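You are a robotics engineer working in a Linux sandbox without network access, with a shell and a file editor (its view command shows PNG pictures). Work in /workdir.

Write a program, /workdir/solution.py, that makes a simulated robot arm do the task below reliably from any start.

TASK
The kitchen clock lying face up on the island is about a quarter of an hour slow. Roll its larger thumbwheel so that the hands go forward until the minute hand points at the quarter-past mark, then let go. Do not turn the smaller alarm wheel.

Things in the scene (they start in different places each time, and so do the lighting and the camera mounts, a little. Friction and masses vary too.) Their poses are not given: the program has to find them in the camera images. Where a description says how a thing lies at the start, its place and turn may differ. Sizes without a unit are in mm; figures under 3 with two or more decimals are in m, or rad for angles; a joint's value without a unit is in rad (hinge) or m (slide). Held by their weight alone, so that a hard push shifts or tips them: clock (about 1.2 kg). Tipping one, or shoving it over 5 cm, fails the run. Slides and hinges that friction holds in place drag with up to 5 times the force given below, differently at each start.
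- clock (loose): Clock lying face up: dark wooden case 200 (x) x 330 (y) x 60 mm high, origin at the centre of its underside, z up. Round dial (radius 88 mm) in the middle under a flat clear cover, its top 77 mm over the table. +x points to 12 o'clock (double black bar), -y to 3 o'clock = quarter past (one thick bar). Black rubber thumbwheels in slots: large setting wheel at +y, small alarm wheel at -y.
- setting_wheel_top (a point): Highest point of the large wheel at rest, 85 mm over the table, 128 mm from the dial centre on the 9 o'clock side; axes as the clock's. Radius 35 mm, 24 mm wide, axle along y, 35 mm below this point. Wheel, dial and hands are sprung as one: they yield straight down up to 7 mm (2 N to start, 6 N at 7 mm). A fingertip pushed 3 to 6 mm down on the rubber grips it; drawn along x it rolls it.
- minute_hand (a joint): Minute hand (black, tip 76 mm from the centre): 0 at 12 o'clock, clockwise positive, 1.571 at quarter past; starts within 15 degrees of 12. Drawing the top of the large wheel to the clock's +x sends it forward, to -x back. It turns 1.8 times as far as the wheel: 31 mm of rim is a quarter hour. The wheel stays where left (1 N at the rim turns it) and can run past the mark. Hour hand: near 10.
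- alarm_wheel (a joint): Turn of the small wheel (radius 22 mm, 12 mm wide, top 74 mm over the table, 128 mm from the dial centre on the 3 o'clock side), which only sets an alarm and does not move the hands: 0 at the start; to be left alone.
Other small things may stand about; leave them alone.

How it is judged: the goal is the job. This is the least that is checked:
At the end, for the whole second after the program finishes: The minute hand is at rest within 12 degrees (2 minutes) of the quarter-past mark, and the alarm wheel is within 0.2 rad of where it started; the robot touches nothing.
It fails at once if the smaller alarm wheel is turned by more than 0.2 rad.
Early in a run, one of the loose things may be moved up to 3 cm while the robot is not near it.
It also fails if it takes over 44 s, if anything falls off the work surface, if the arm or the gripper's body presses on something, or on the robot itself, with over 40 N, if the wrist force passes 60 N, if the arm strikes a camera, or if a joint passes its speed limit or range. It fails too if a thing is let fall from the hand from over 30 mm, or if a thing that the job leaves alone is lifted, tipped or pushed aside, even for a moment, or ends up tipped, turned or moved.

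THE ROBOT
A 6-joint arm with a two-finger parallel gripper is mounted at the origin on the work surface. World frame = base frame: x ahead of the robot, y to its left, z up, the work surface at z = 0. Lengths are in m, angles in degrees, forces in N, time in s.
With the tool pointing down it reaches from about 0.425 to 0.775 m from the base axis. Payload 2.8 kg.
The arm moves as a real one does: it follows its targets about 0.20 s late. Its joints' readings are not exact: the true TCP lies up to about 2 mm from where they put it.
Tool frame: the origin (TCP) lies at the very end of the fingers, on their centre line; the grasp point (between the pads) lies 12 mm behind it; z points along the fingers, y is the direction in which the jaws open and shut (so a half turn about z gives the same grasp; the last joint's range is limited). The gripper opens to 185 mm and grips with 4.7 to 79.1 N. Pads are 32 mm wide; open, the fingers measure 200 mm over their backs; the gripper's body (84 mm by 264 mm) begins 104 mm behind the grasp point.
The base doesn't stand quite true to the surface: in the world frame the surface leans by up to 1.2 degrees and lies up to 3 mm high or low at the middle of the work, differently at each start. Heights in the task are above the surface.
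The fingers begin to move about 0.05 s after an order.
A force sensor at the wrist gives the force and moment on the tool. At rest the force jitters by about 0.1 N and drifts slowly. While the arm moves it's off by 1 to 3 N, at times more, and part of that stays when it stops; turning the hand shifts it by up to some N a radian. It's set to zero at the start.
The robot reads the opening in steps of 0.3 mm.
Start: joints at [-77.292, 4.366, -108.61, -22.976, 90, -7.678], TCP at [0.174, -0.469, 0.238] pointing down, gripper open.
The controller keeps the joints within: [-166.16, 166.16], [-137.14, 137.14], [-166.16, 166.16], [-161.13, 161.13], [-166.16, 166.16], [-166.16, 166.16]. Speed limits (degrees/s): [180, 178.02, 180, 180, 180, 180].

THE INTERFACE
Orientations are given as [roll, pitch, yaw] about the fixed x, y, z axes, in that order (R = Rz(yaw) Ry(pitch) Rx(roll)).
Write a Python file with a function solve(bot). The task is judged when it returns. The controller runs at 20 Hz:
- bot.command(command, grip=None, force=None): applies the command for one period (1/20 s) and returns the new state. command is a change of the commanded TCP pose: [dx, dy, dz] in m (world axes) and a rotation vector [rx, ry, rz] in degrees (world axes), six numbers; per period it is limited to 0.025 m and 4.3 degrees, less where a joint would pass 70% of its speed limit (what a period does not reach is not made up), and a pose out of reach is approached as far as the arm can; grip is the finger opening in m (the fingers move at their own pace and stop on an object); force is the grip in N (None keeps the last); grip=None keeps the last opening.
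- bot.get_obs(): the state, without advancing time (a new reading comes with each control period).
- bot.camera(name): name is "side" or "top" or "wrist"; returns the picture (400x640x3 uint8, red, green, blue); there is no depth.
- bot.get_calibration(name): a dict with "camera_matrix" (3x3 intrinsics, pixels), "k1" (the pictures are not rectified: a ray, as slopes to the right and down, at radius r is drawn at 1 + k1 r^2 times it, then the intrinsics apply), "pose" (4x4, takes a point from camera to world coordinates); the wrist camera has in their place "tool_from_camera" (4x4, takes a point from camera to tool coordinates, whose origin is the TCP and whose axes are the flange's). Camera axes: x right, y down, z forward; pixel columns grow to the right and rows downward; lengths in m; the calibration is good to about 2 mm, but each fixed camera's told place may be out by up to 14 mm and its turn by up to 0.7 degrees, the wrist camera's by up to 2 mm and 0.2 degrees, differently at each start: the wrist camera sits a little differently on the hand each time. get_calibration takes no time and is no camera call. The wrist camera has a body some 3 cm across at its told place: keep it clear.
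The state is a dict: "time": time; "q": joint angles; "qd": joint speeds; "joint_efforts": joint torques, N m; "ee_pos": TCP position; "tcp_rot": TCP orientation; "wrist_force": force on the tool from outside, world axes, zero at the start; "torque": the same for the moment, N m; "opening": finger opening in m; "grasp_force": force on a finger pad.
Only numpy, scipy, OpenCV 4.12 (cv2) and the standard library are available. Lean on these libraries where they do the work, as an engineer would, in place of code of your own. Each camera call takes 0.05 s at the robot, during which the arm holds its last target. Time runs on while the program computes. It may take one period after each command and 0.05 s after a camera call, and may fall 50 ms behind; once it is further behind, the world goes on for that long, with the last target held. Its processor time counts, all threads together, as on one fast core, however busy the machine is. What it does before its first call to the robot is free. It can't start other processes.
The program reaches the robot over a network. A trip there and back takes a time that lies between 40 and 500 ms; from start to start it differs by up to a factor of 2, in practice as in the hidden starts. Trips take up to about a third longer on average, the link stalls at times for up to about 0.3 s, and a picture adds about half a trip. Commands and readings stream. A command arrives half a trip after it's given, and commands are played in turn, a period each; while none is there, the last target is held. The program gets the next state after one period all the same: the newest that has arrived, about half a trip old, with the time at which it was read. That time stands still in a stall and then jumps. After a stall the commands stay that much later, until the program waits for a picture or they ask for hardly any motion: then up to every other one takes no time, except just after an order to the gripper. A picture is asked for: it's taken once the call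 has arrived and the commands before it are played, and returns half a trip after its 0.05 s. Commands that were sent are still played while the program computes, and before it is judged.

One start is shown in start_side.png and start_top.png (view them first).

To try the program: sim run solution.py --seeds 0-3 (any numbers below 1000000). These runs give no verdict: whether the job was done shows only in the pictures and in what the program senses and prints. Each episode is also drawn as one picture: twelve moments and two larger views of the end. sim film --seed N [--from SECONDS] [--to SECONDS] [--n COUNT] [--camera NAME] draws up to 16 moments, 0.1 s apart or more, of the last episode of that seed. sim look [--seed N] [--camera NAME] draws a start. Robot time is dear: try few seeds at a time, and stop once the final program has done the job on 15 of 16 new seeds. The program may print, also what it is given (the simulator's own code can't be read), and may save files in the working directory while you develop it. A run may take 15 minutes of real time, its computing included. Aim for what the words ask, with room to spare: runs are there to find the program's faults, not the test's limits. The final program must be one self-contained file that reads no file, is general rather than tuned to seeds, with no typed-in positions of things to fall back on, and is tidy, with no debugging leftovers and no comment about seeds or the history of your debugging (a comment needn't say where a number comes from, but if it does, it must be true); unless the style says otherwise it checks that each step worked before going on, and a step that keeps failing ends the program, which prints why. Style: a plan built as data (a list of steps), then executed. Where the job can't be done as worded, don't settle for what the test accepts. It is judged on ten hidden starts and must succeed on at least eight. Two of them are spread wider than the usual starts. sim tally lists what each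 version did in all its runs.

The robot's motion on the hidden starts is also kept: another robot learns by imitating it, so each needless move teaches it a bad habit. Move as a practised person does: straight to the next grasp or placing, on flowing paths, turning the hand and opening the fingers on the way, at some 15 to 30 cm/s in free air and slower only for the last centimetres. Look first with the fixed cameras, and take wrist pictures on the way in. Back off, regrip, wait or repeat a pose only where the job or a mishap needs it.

View /workdir/start_side.png

View /workdir/start_top.png

```bash
cd /workdir; ls -la; sim --help; sim run --help; sim look --help; sim film --help; nproc
```

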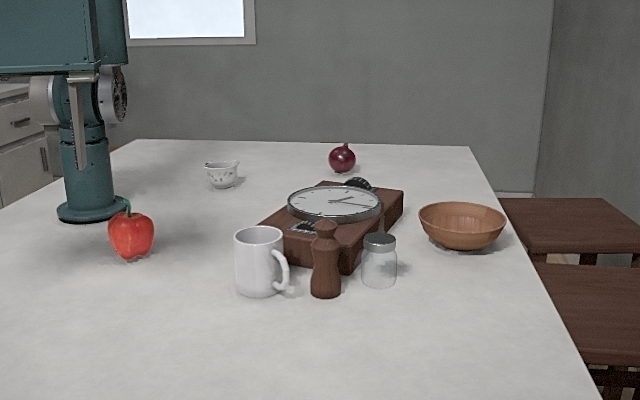

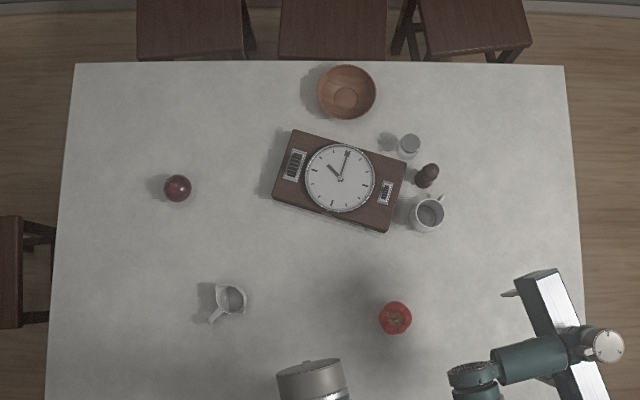

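```text
total 632
drwxr-xr-x  3 agent agent   4096 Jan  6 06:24 .
drwxr-xr-x 23 root  root    4096 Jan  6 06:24 ..
drwxr-xr-x  2 agent agent   4096 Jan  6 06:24 pics
-rw-r--r--  1 agent agent 320924 Jan  1  1970 start_side.png
-rw-r--r--  1 agent agent 308762 Jan  1  1970 start_top.png
usage: sim [-h] {run,look,film,tally} ...

positional arguments:
  {run,look,film,tally}

options:
  -h, --help            show this help message and exit
usage: sim run [-h] [--seeds SEEDS] [--film] program

positional arguments:
  program

options:
  -h, --help     show this help message and exit
  --seeds SEEDS
  --film
usage: sim look [-h] [--seed SEED] [--camera CAMERA]

options:
  -h, --help       show this help message and exit
  --seed SEED
  --camera CAMERA
usage: sim film [-h] [--seed SEED] [--from START] [--to STOP] [--n N]
                [--camera CAMERA]

options:
  -h, --help       show this help message and exit
  --seed SEED
  --from START
  --to STOP
  --n N
  --camera CAMERA
4
```

```bash
cd /workdir; for s in 0 1 2 3 4 5; do sim look --seed $s; done; sim look --seed 0 --camera wrist; ls pics; sim tally
```

```text
picture: /workdir/pics/look_1.png
picture: /workdir/pics/look_2.png
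picture: /workdir/pics/look_3.png
picture: /workdir/pics/look_4.png
picture: /workdir/pics/look_5.png
picture: /workdir/pics/look_6.png
picture: /workdir/pics/look_7.png
look_1.png
look_2.png
look_3.png
look_4.png
look_5.png
look_6.png
look_7.png
no runs yet
```

```bash
cd /workdir; python3 -c "
import cv2,numpy as np
ims=[cv2.imread(f'pics/look_{i}.png') for i in range(1,8)]
print([i.shape for i in ims])
"
```

View /workdir/pics/look_1.png

View /workdir/pics/look_7.png

```text
[(400, 640, 3), (400, 640, 3), (400, 640, 3), (400, 640, 3), (400, 640, 3), (400, 640, 3), (400, 640, 3)]
```

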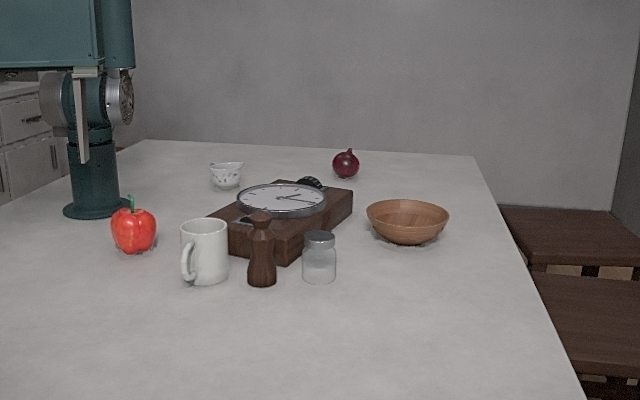

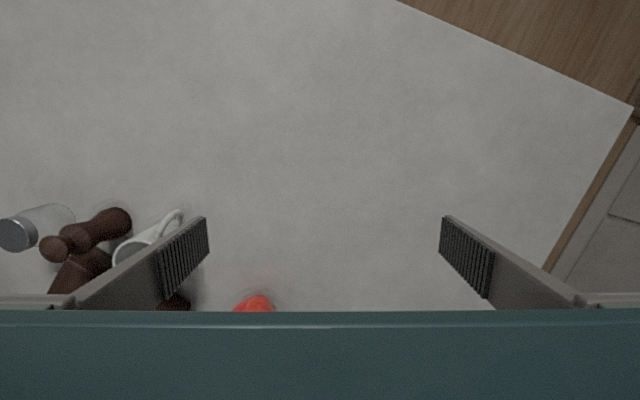

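```bash
cd /workdir; rm pics/*; for s in 0 1 2 3 4 5 6 7 8 9 10 11; do p=$(sim look --seed $s --camera top | cut -d' ' -f2); cp $p top_$s.png; done; mkdir -p dev; mv top_*.png dev; python3 -c "
import cv2,numpy as np
ims=[cv2.imread(f'dev/top_{i}.png') for i in range(12)]
cv2.imwrite('dev/m.png',np.vstack([np.hstack(ims[i:i+3]) for i in range(0,12,3)]))
"
cat > dev/probe.py <<'E'
import numpy as np, cv2, time
def solve(bot):
    np.set_printoptions(precision=4,suppress=True)
    for n in ['top','side','wrist']: print(n,bot.get_calibration(n))
    print(bot.get_obs())
    for n in ['top','side','wrist']:
        bot.camera(n); print(bot.get_obs()['time'])
    for i in range(30):
        s=bot.command([0,0,0.005 if i<10 else 0,0,0,0],grip=0); print(s['time'],s['ee_pos'],s['opening'],s['wrist_force'])
    cv2.imwrite('/workdir/dev/w_closed.png',bot.camera('wrist')[...,::-1])
E
sim run dev/probe.py --seeds 0
```

View /workdir/dev/m.png

```text
seed 0: ran (3.54 s)
  peaks (forces smoothed over 0.04 s; joint_speed as a share of its limit): {'wrist_N': 1.32, 'joint_speed': 0.12}
  printed:
    top {'camera_matrix': array([[496.0384,   0.    , 317.6283],
           [  0.    , 496.0384, 198.5097],
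           [  0.    ,   0.    ,   1.    ]]), 'k1': -0.09868310563119817, 'pose': array([[-0.013 , -0.9816,  0.1905,  0.2764],
           [-0.9999,  0.0147,  0.0078, -0.0291],
           [-0.0105, -0.1904, -0.9816,  1.3675],
           [ 0.    ,  0.    ,  0.    ,  1.    ]])}
    side {'camera_matrix': array([[536.762 ,   0.    , 313.8506],
           [  0.    , 536.762 , 192.4203],
           [  0.    ,   0.    ,   1.    ]]), 'k1': -0.09727341784685203, 'pose': array([[ 0.986 ,  0.0539, -0.1577,  0.7032],
           [ 0.1665, -0.2828,  0.9446, -1.094 ],
           [ 0.0063, -0.9577, -0.2878,  0.4104],
           [ 0.    ,  0.    ,  0.    ,  1.    ]])}
    wrist {'camera_matrix': array([[278.9275,   0.    , 322.6519],
           [  0.    , 278.9275, 199.561 ],
           [  0.    ,   0.    ,   1.    ]]), 'k1': -0.017960580377979693, 'tool_from_camera': array([[-0.0007, -0.9704, -0.2415,  0.0795],
           [ 1.    , -0.0013,  0.0021, -0.0011],
           [-0.0023, -0.2415,  0.9704, -0.2103],
           [ 0.    ,  0.    ,  0.    ,  1.    ]])}
    {'time': 0.0, 'q': array([ -77.2929,    4.3966, -108.6571,  -22.9454,   90.0003,   -7.6805]), 'qd': array([ 0.0874, -0.0496, -0.1846, -0.0737, -0.1402, -0.0098]), 'joint_efforts': array([ -0.0733, -20.2001,  18.1606,  -5.4492,  -0.0117,   0.014 ]), 'ee_pos': array([ 0.1741, -0.4682,  0.2377]), 'tcp_rot': array([-179.9852,    0.1072,  -69.6123]), 'wrist_force': array([0., 0., 0.]), 'torque': array([-0.0001, -0.0008,  0.0005]), 'grasp_force': 0.0, 'opening': 0.184704}
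    0.1417
    0.325
    0.5083
    0.5583 [ 0.1741 -0.4682  0.2377] 0.184704 [-0.17   -0.0269  0.0458]
    0.6083 [ 0.1741 -0.4682  0.2377] 0.184704 [0.0597 0.0574 0.1182]
    0.6583 [ 0.1741 -0.4682  0.2377] 0.184392 [-0.0993  0.0044  0.0015]
    0.7083 [ 0.174  -0.4681  0.2377] 0.1794 [-0.2525 -0.3881  0.6133]
    0.7583 [ 0.1739 -0.4672  0.2377] 0.1716 [-0.4973 -0.0363 -1.074 ]
    0.8083 [ 0.1738 -0.4668  0.2397] 0.162552 [-0.4468  0.0797 -1.5244]
    0.8583 [ 0.1738 -0.4672  0.2438] 0.153504 [ 0.2098 -0.6474 -0.8685]
    0.9083 [ 0.174  -0.4679  0.2491] 0.144144 [-0.1332 -0.3166 -0.5771]
    0.9583 [ 0.1741 -0.4684  0.2545] 0.134784 [-0.5308 -0.3696  0.0278]
    1.0083 [ 0.1742 -0.4687  0.2596] 0.125424 [ 0.2373  0.1969 -0.2525]
    1.0583 [ 0.1742 -0.4687  0.2645] 0.116064 [-0.1943  0.3982 -0.1671]
    1.1083 [ 0.1742 -0.4687  0.2694] 0.106704 [ 0.0495  0.2763 -0.3065]
    1.1583 [ 0.1742 -0.4687  0.2743] 0.097344 [ 0.0814  0.1458 -0.1759]
    1.2083 [ 0.1742 -0.469   0.2791] 0.087672 [0.3424 0.4958 0.2599]
    1.2583 [ 0.1743 -0.4693  0.2829] 0.07831199999999999 [-0.2014 -0.0225  0.8159]
    1.3083 [ 0.1744 -0.4694  0.2853] 0.068952 [-0.5667  0.1678  0.6101]
    1.3583 [ 0.1743 -0.4691  0.2865] 0.059592 [-0.1501  0.3094  0.0694]
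    1.4083 [ 0.1742 -0.4688  0.287 ] 0.050232 [ 0.047   0.3739 -0.1448]
    1.4583 [ 0.1742 -0.4686  0.2872] 0.040872 [-0.0536  0.0944 -0.3893]
    1.5083 [ 0.1742 -0.4685  0.2873] 0.031512 [ 0.1312  0.2305 -0.2937]
    1.5583 [ 0.1742 -0.4685  0.2876] 0.02184 [-0.1845  0.0956 -0.2556]
    1.6083 [ 0.1742 -0.4685  0.2877] 0.01248 [-0.003   0.3011 -0.0636]
    1.6583 [ 0.1742 -0.4685  0.2879] 0.00468 [ 0.1474  0.1415 -0.0772]
    1.7083 [ 0.1742 -0.4685  0.288 ] 0.00156 [ 0.0617  0.186  -0.1206]
    1.7583 [ 0.1742 -0.4686  0.2882] 0.000624 [ 0.0698  0.0628 -0.2853]
    1.8083 [ 0.1742 -0.4686  0.2882] 0.000312 [ 0.0612  0.2158 -0.27  ]
    1.8583 [ 0.1742 -0.4686  0.2883] 0.000312 [-0.0112 -0.0697 -0.2785]
    1.9083 [ 0.1742 -0.4686  0.2883] 0.000312 [ 0.0893  0.0668 -0.2862]
    1.9583 [ 0.1742 -0.4686  0.2884] 0.000312 [ 0.1043  0.066  -0.2764]
    2.0083 [ 0.1742 -0.4687  0.2884] 0.000312 [ 0.1341  0.1926 -0.2009]
seed 0 drawn, picture: /workdir/pics/film_1_0.png
1 run
```

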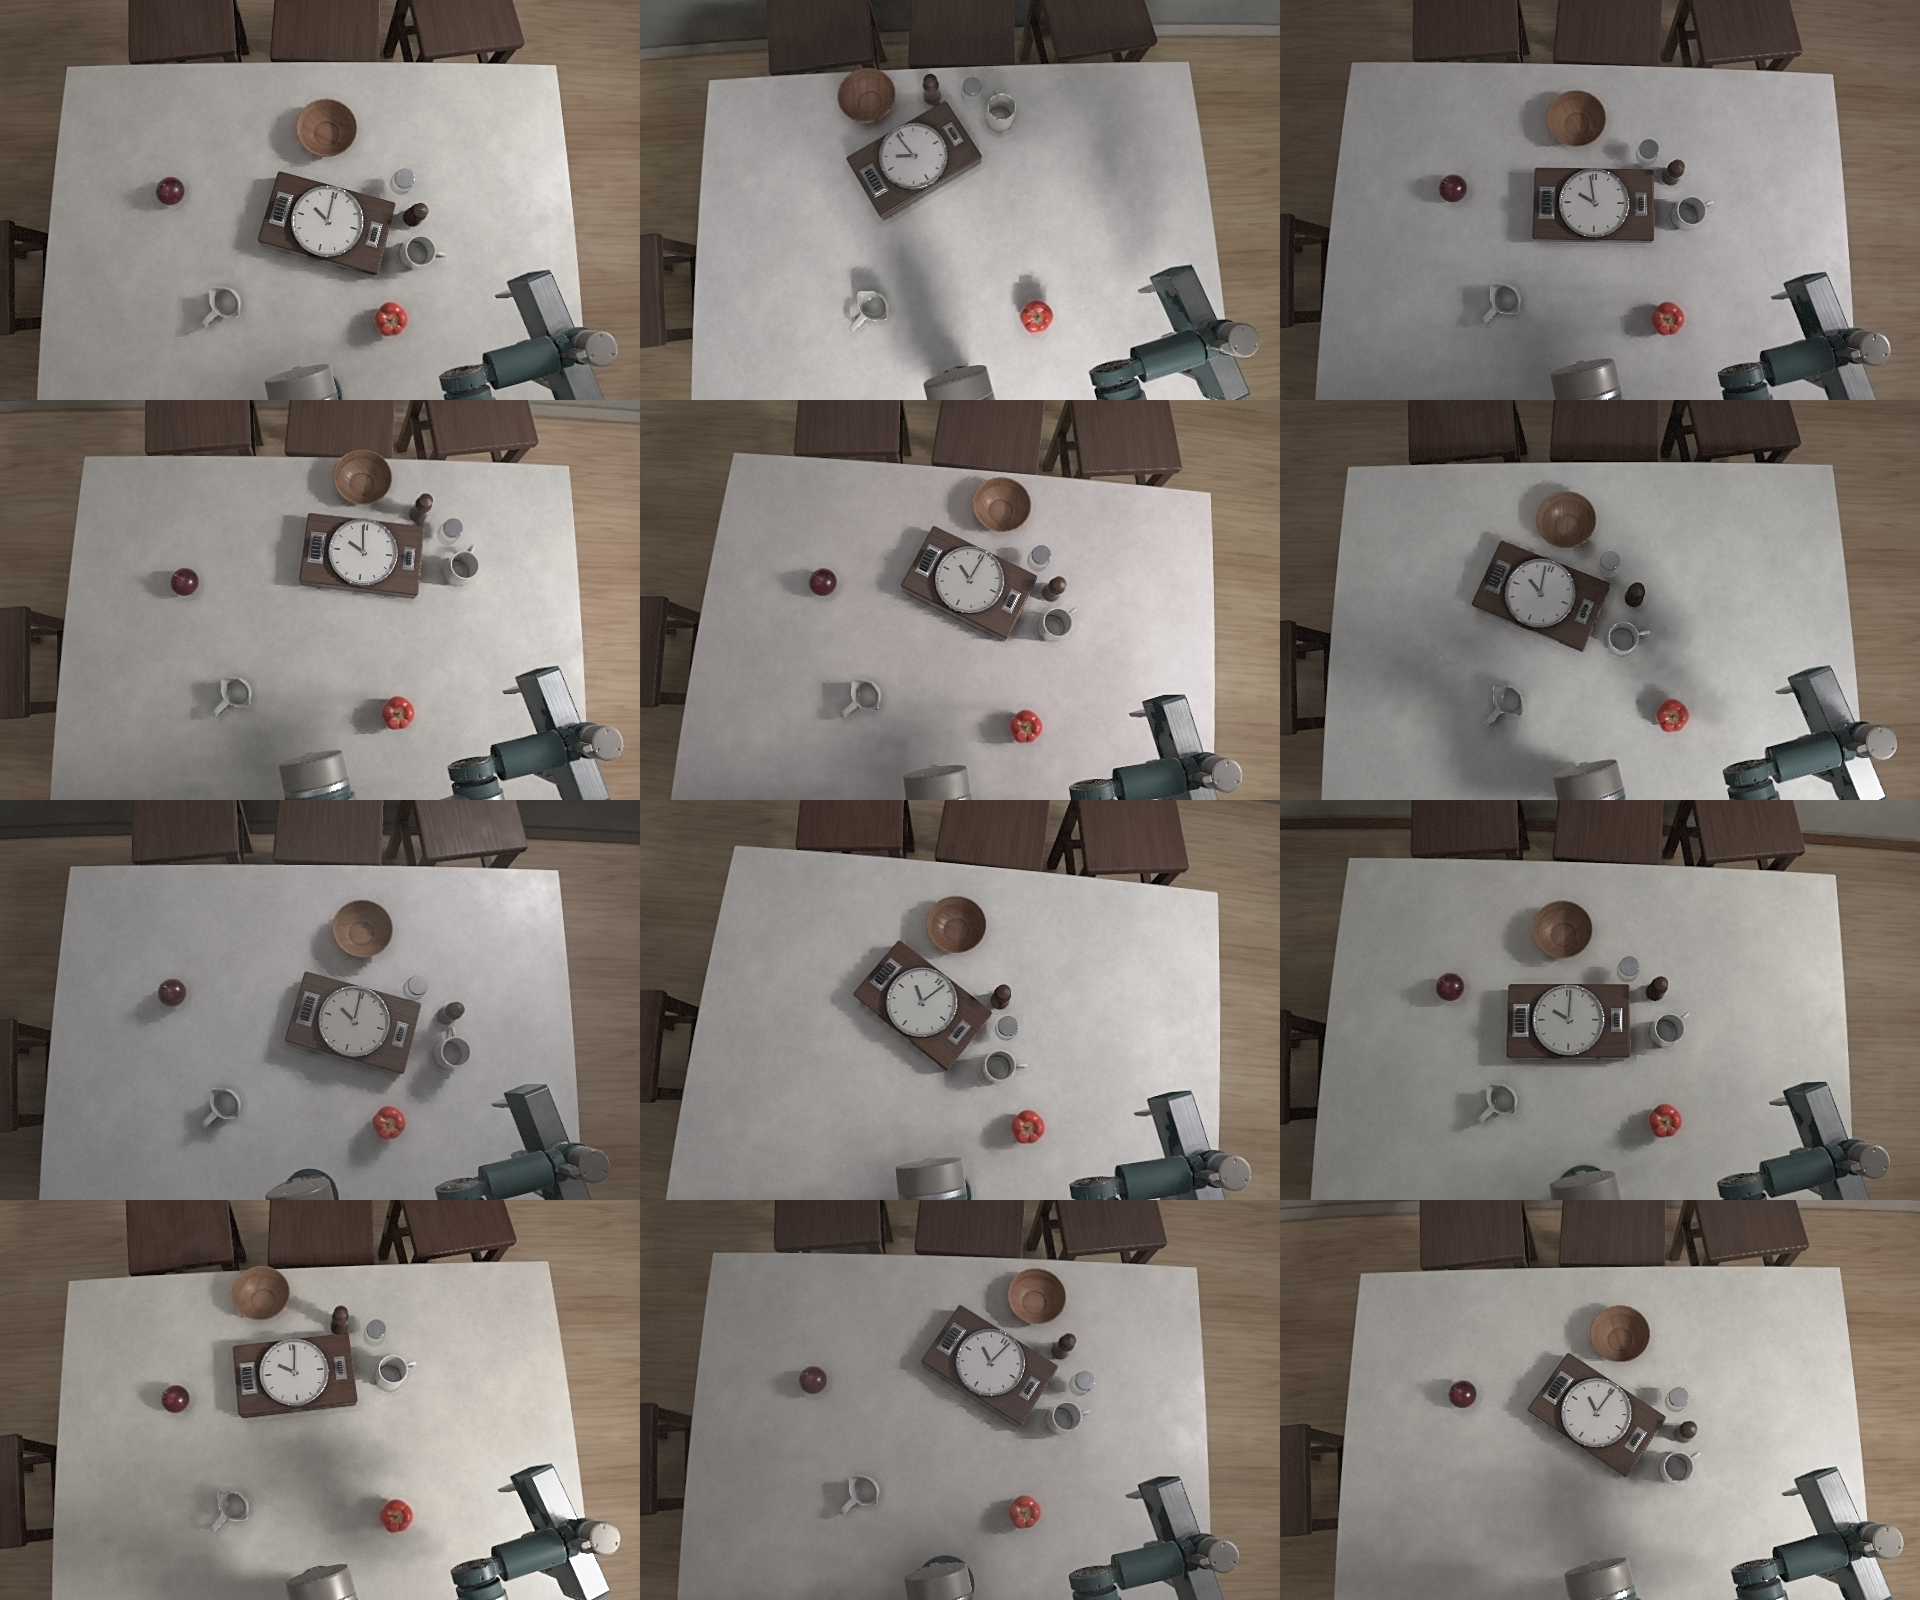

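View /workdir/dev/w_closed.png

View /workdir/pics/film_1_0.png

```bash
cd /workdir; python3 -c "
import cv2,numpy as np
a=cv2.imread('dev/top_2.png')[150:260,235:395]
b=cv2.imread('start_side.png')[165:275,250:410]
cv2.imwrite('dev/m.png',cv2.resize(np.vstack([a,b]),None,fx=6,fy=6,interpolation=cv2.INTER_CUBIC))
"
```

View /workdir/dev/m.png

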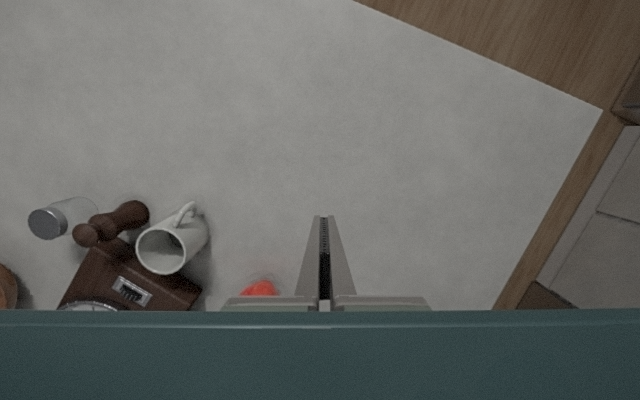

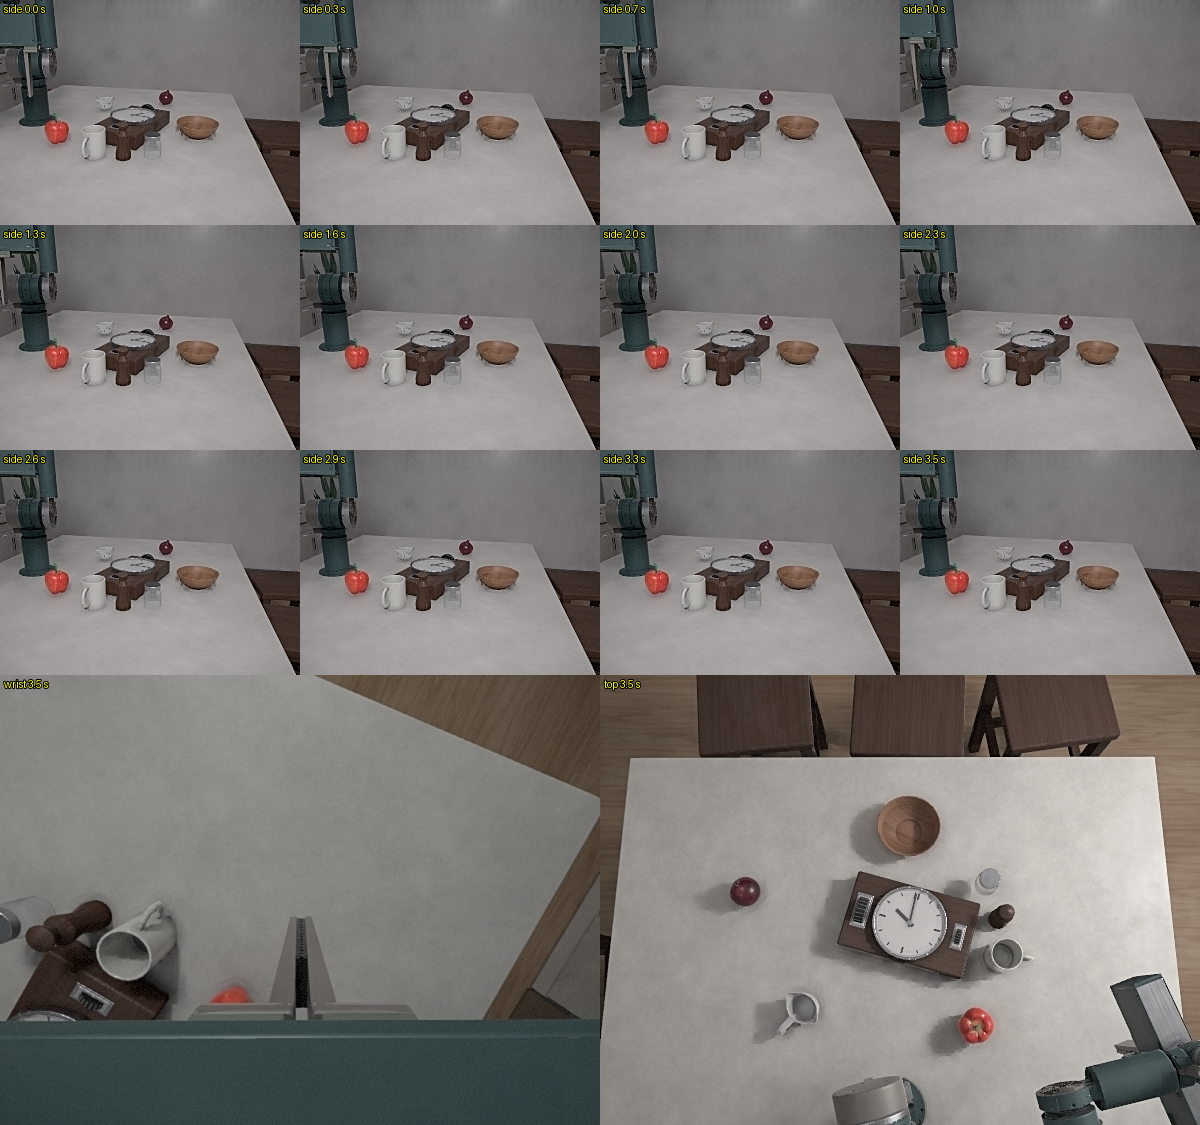

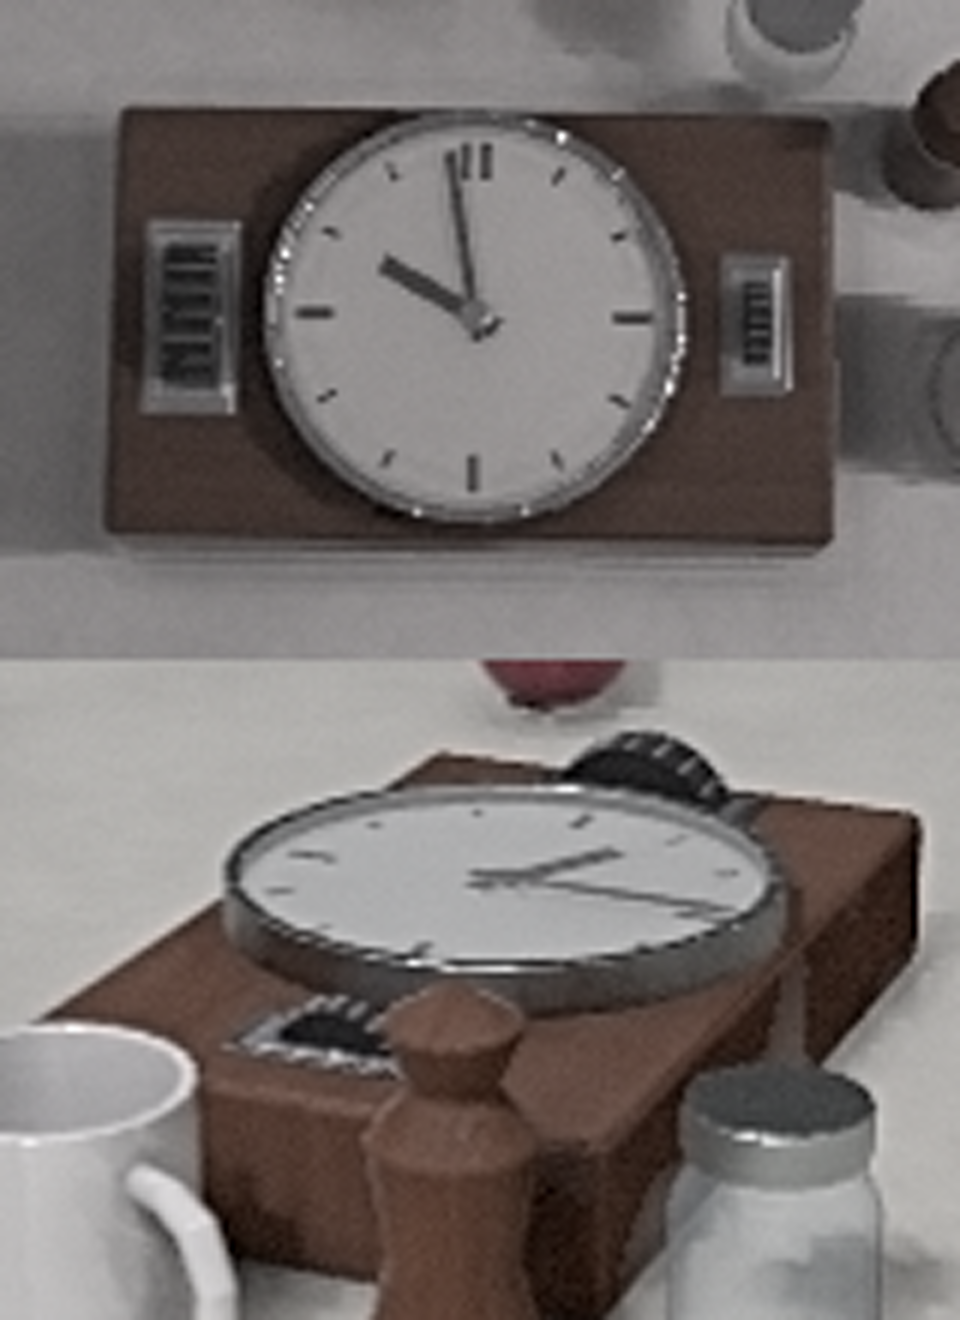

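```bash
cd /workdir; cat > dev/probe2.py <<'E'
import numpy as np, cv2, pickle
from scipy.spatial.transform import Rotation as Rot
def project(cal,T,P):
    c=(P-T[:3,3])@T[:3,:3]; s=c[...,:2]/c[...,2:]
    s=s*(1+cal['k1']*(s**2).sum(-1,keepdims=True)); K=cal['camera_matrix']
    return s*[K[0,0],K[1,1]]+K[:2,2]
def find(img,cal):
    res=.004; xs=np.arange(.15,1.05,res); ys=np.arange(-.6,.6,res)
    X,Y=np.meshgrid(xs,ys,indexing='ij'); uv=project(cal,cal['pose'],np.dstack([X,Y,X*0+.068])).astype('f4')
    g=cv2.remap(cv2.cvtColor(img,cv2.COLOR_RGB2GRAY),uv,None,cv2.INTER_LINEAR,borderMode=cv2.BORDER_REPLICATE).astype('f4')
    a=np.arange(-52,53)*res; U,V=np.meshgrid(a,a,indexing='ij'); best=[]
    for yaw in np.radians(np.arange(-60,60,2)):
        x=U*np.cos(yaw)+V*np.sin(yaw); y=-U*np.sin(yaw)+V*np.cos(yaw)
        t=np.where((abs(x)<.1)&(abs(y)<.165)&(np.hypot(x,y)>.09),0,1).astype('f4')
        m=cv2.matchTemplate(g,t,cv2.TM_CCOEFF_NORMED); i,j=np.unravel_index(m.argmax(),m.shape)
        best.append((m.max(),xs[i+52],ys[j+52],yaw))
    return max(best)
def solve(bot):
    np.set_printoptions(precision=4,suppress=True)
    D={'cal':{n:bot.get_calibration(n) for n in['top','side','wrist']},'pics':[],'log':[]}
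    top=bot.camera('top'); D['top']=top
    sc,x,y,yaw=find(top,D['cal']['top']); print(sc,x,y,yaw)
    s=bot.get_obs(); cur=[s['ee_pos'].copy(),Rot.from_euler('xyz',s['tcp_rot'],degrees=True)]
    R=Rot.from_euler('xyz',[np.pi,0,yaw]); ex=np.array([np.cos(yaw),np.sin(yaw),0]); ey=np.array([-ex[1],ex[0],0])
    def move(p,T,hold=14,tag=''):
        n=int(T*20); d=p-cur[0]; r=(R*cur[1].inv()).as_rotvec(degrees=True); t=np.linspace(0,1,n+1); u=np.diff(t*t*(3-2*t))
        for k in list(u)+[0]*hold:
            s=bot.command(np.r_[d*k,r*k],grip=0); D['log'].append((tag,s))
        cur[:]=[p,R]
    def pic():
        im=bot.camera('wrist'); D['pics'].append((im,bot.get_obs())); print(bot.get_obs()['ee_pos'],cur[0],bot.get_obs()['wrist_force'])
    W=np.array([x,y,.085])+.128*ey
    move(W+[0,0,.13]-.06*ey,3.2); pic()
    move(W+[0,0,.06]-.015*ex,1); pic()
    move(W+[0,0,.02]-.015*ex,1); pic()
    f0=bot.get_obs()['wrist_force'][2]; z=.012
    move(W+[0,0,z]-.015*ex,.5)
    while z>-.02:
        z-=.0015; move(W+[0,0,z]-.015*ex,.15,hold=10,tag='down'); s=bot.get_obs(); print(round(z,4),s['ee_pos'],s['wrist_force'])
        if s['wrist_force'][2]-f0>4.6: break
    pic()
    for k in (-.005,.005,.015):
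        move(W+[0,0,z]+k*ex,.6,tag='stroke'); pic()
    move(W+[0,0,.03]+.015*ex,.6); pic()
    pickle.dump(D,open('/workdir/dev/p2_%d.pkl'%int(x*1000),'wb'))
E
sim run dev/probe2.py --seeds 0-1; ls dev
```

```text
seed 0: ran (23.18 s)
  peaks (forces smoothed over 0.04 s; joint_speed as a share of its limit): {'wrist_N': 9.74, 'joint_speed': 0.22}
  printed:
    0.68432635 0.4660000000000003 -0.03999999999999948 -0.2792526803190927
    [0.4848 0.0248 0.2158] [0.4847 0.0254 0.215 ] [-4.7123 -1.3142 -0.1433]
    [0.487  0.0866 0.1459] [0.4869 0.0872 0.145 ] [-4.6977 -1.2505 -0.045 ]
    [0.487  0.0867 0.1058] [0.4869 0.0872 0.105 ] [-4.5461 -1.331   0.1233]
    0.0105 [0.487  0.0867 0.0963] [-4.7443 -1.4613 -0.0296]
    0.009 [0.487  0.0867 0.0948] [-4.6598 -1.2576  0.0403]
    0.0075 [0.487  0.0867 0.0933] [-4.8644 -1.2731  0.0096]
    0.006 [0.487  0.0867 0.0918] [-4.6102 -1.3232 -0.0588]
    0.0045 [0.487  0.0867 0.0903] [-4.7656 -1.0298  0.1129]
    0.003 [0.487  0.0867 0.0889] [-5.504  -1.4657  1.5208]
    0.0015 [0.4872 0.0867 0.0875] [-4.2519 -2.0611  2.84  ]
    0.0 [0.4871 0.0867 0.0859] [-3.8743 -1.294   3.6786]
    -0.0015 [0.487  0.0867 0.0844] [-3.8264 -1.0101  4.2663]
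    -0.003 [0.4871 0.0867 0.0829] [-3.6791 -0.8142  5.0259]
    [0.487  0.0867 0.0829] [0.4869 0.0872 0.082 ] [-3.6837 -0.6647  4.9716]
    [0.4941 0.086  0.0816] [0.4965 0.0844 0.082 ] [-6.4832 -4.9246  8.4939]
    [0.5037 0.0832 0.0816] [0.5061 0.0817 0.082 ] [-6.7986 -5.2287  8.6324]
    [0.5133 0.0806 0.0814] [0.5157 0.0789 0.082 ] [-6.1661 -4.3266  7.8904]
    [0.5158 0.0785 0.1157] [0.5157 0.0789 0.115 ] [-4.5123 -1.0472 -0.049 ]
seed 1: ran (31.25 s)
  peaks (forces smoothed over 0.04 s; joint_speed as a share of its limit): {'wrist_N': 1.24, 'joint_speed': 0.28}
  printed:
    0.6321166 0.6380000000000005 0.12400000000000067 0.5235987755982988
    [0.6041 0.1822 0.2158] [0.604  0.1829 0.215 ] [ 0.24    5.6881 -0.1512]
    [0.5612 0.2269 0.1458] [0.561  0.2274 0.145 ] [0.2374 5.6657 0.1839]
    [0.5611 0.2269 0.1058] [0.561  0.2274 0.105 ] [0.2516 5.519  0.3256]
    0.0105 [0.5611 0.2268 0.0963] [0.1387 5.5886 0.0791]
    0.009 [0.5611 0.2268 0.0948] [0.5505 5.7674 0.1753]
    0.0075 [0.5611 0.2268 0.0933] [ 0.4166  5.5972 -0.0167]
    0.006 [0.5611 0.2268 0.0918] [0.2111 5.5745 0.0176]
    0.0045 [0.5611 0.2268 0.0902] [0.37   5.537  0.2905]
    0.003 [0.5611 0.2268 0.0887] [0.5193 5.3742 0.3499]
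    0.0015 [0.5611 0.2268 0.0872] [ 0.5515  5.7793 -0.0234]
    0.0 [0.5611 0.2268 0.0858] [0.1906 5.6318 0.0507]
    -0.0015 [0.5611 0.2269 0.0843] [0.2439 5.4797 0.1171]
    -0.003 [0.5611 0.2269 0.0828] [ 0.3804  5.5067 -0.099 ]
    -0.0045 [0.561  0.2269 0.0812] [0.3703 5.6056 0.1118]
    -0.006 [0.5611 0.2269 0.0797] [0.3844 5.5231 0.03  ]
    -0.0075 [0.5611 0.2269 0.0783] [0.274  5.5708 0.0519]
    -0.009 [0.5611 0.2269 0.0768] [0.2769 5.4336 0.1576]
    -0.0105 [0.5611 0.2269 0.0752] [0.4433 5.3904 0.1591]
    -0.012 [0.5611 0.2269 0.0738] [0.1947 5.5399 0.162 ]
    -0.0135 [0.5611 0.2268 0.0723] [0.373  5.4802 0.0823]
    -0.015 [0.5611 0.2268 0.0708] [0.3207 5.4218 0.1276]
    -0.0165 [0.5611 0.2268 0.0693] [0.246  5.6002 0.3136]
    -0.018 [0.5611 0.2268 0.0677] [0.4781 5.4567 0.1773]
    -0.0195 [0.5611 0.2268 0.0662] [0.4304 5.6952 0.2023]
    -0.021 [0.5611 0.2268 0.0647] [0.4465 5.6066 0.2823]
    [0.5611 0.2268 0.0648] [0.561  0.2274 0.064 ] [0.4849 5.514  0.2152]
    [0.5698 0.2319 0.0648] [0.5697 0.2324 0.064 ] [0.3917 5.3857 0.0563]
    [0.5784 0.2369 0.0648] [0.5783 0.2374 0.064 ] [0.3917 5.3955 0.0451]
    [0.5871 0.2419 0.0648] [0.587  0.2424 0.064 ] [0.4232 5.4077 0.0888]
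    [0.5871 0.2418 0.1157] [0.587  0.2424 0.115 ] [0.3892 5.5223 0.0241]
seed 0 drawn, picture: /workdir/pics/film_3_0.png
seed 1 drawn, picture: /workdir/pics/film_3_1.png
2 run
m.png
p2_466.pkl
p2_638.pkl
probe.py
probe2.py
top_0.png
top_1.png
top_10.png
top_11.png
top_2.png
top_3.png
top_4.png
top_5.png
top_6.png
top_7.png
top_8.png
top_9.png
w_closed.png
```

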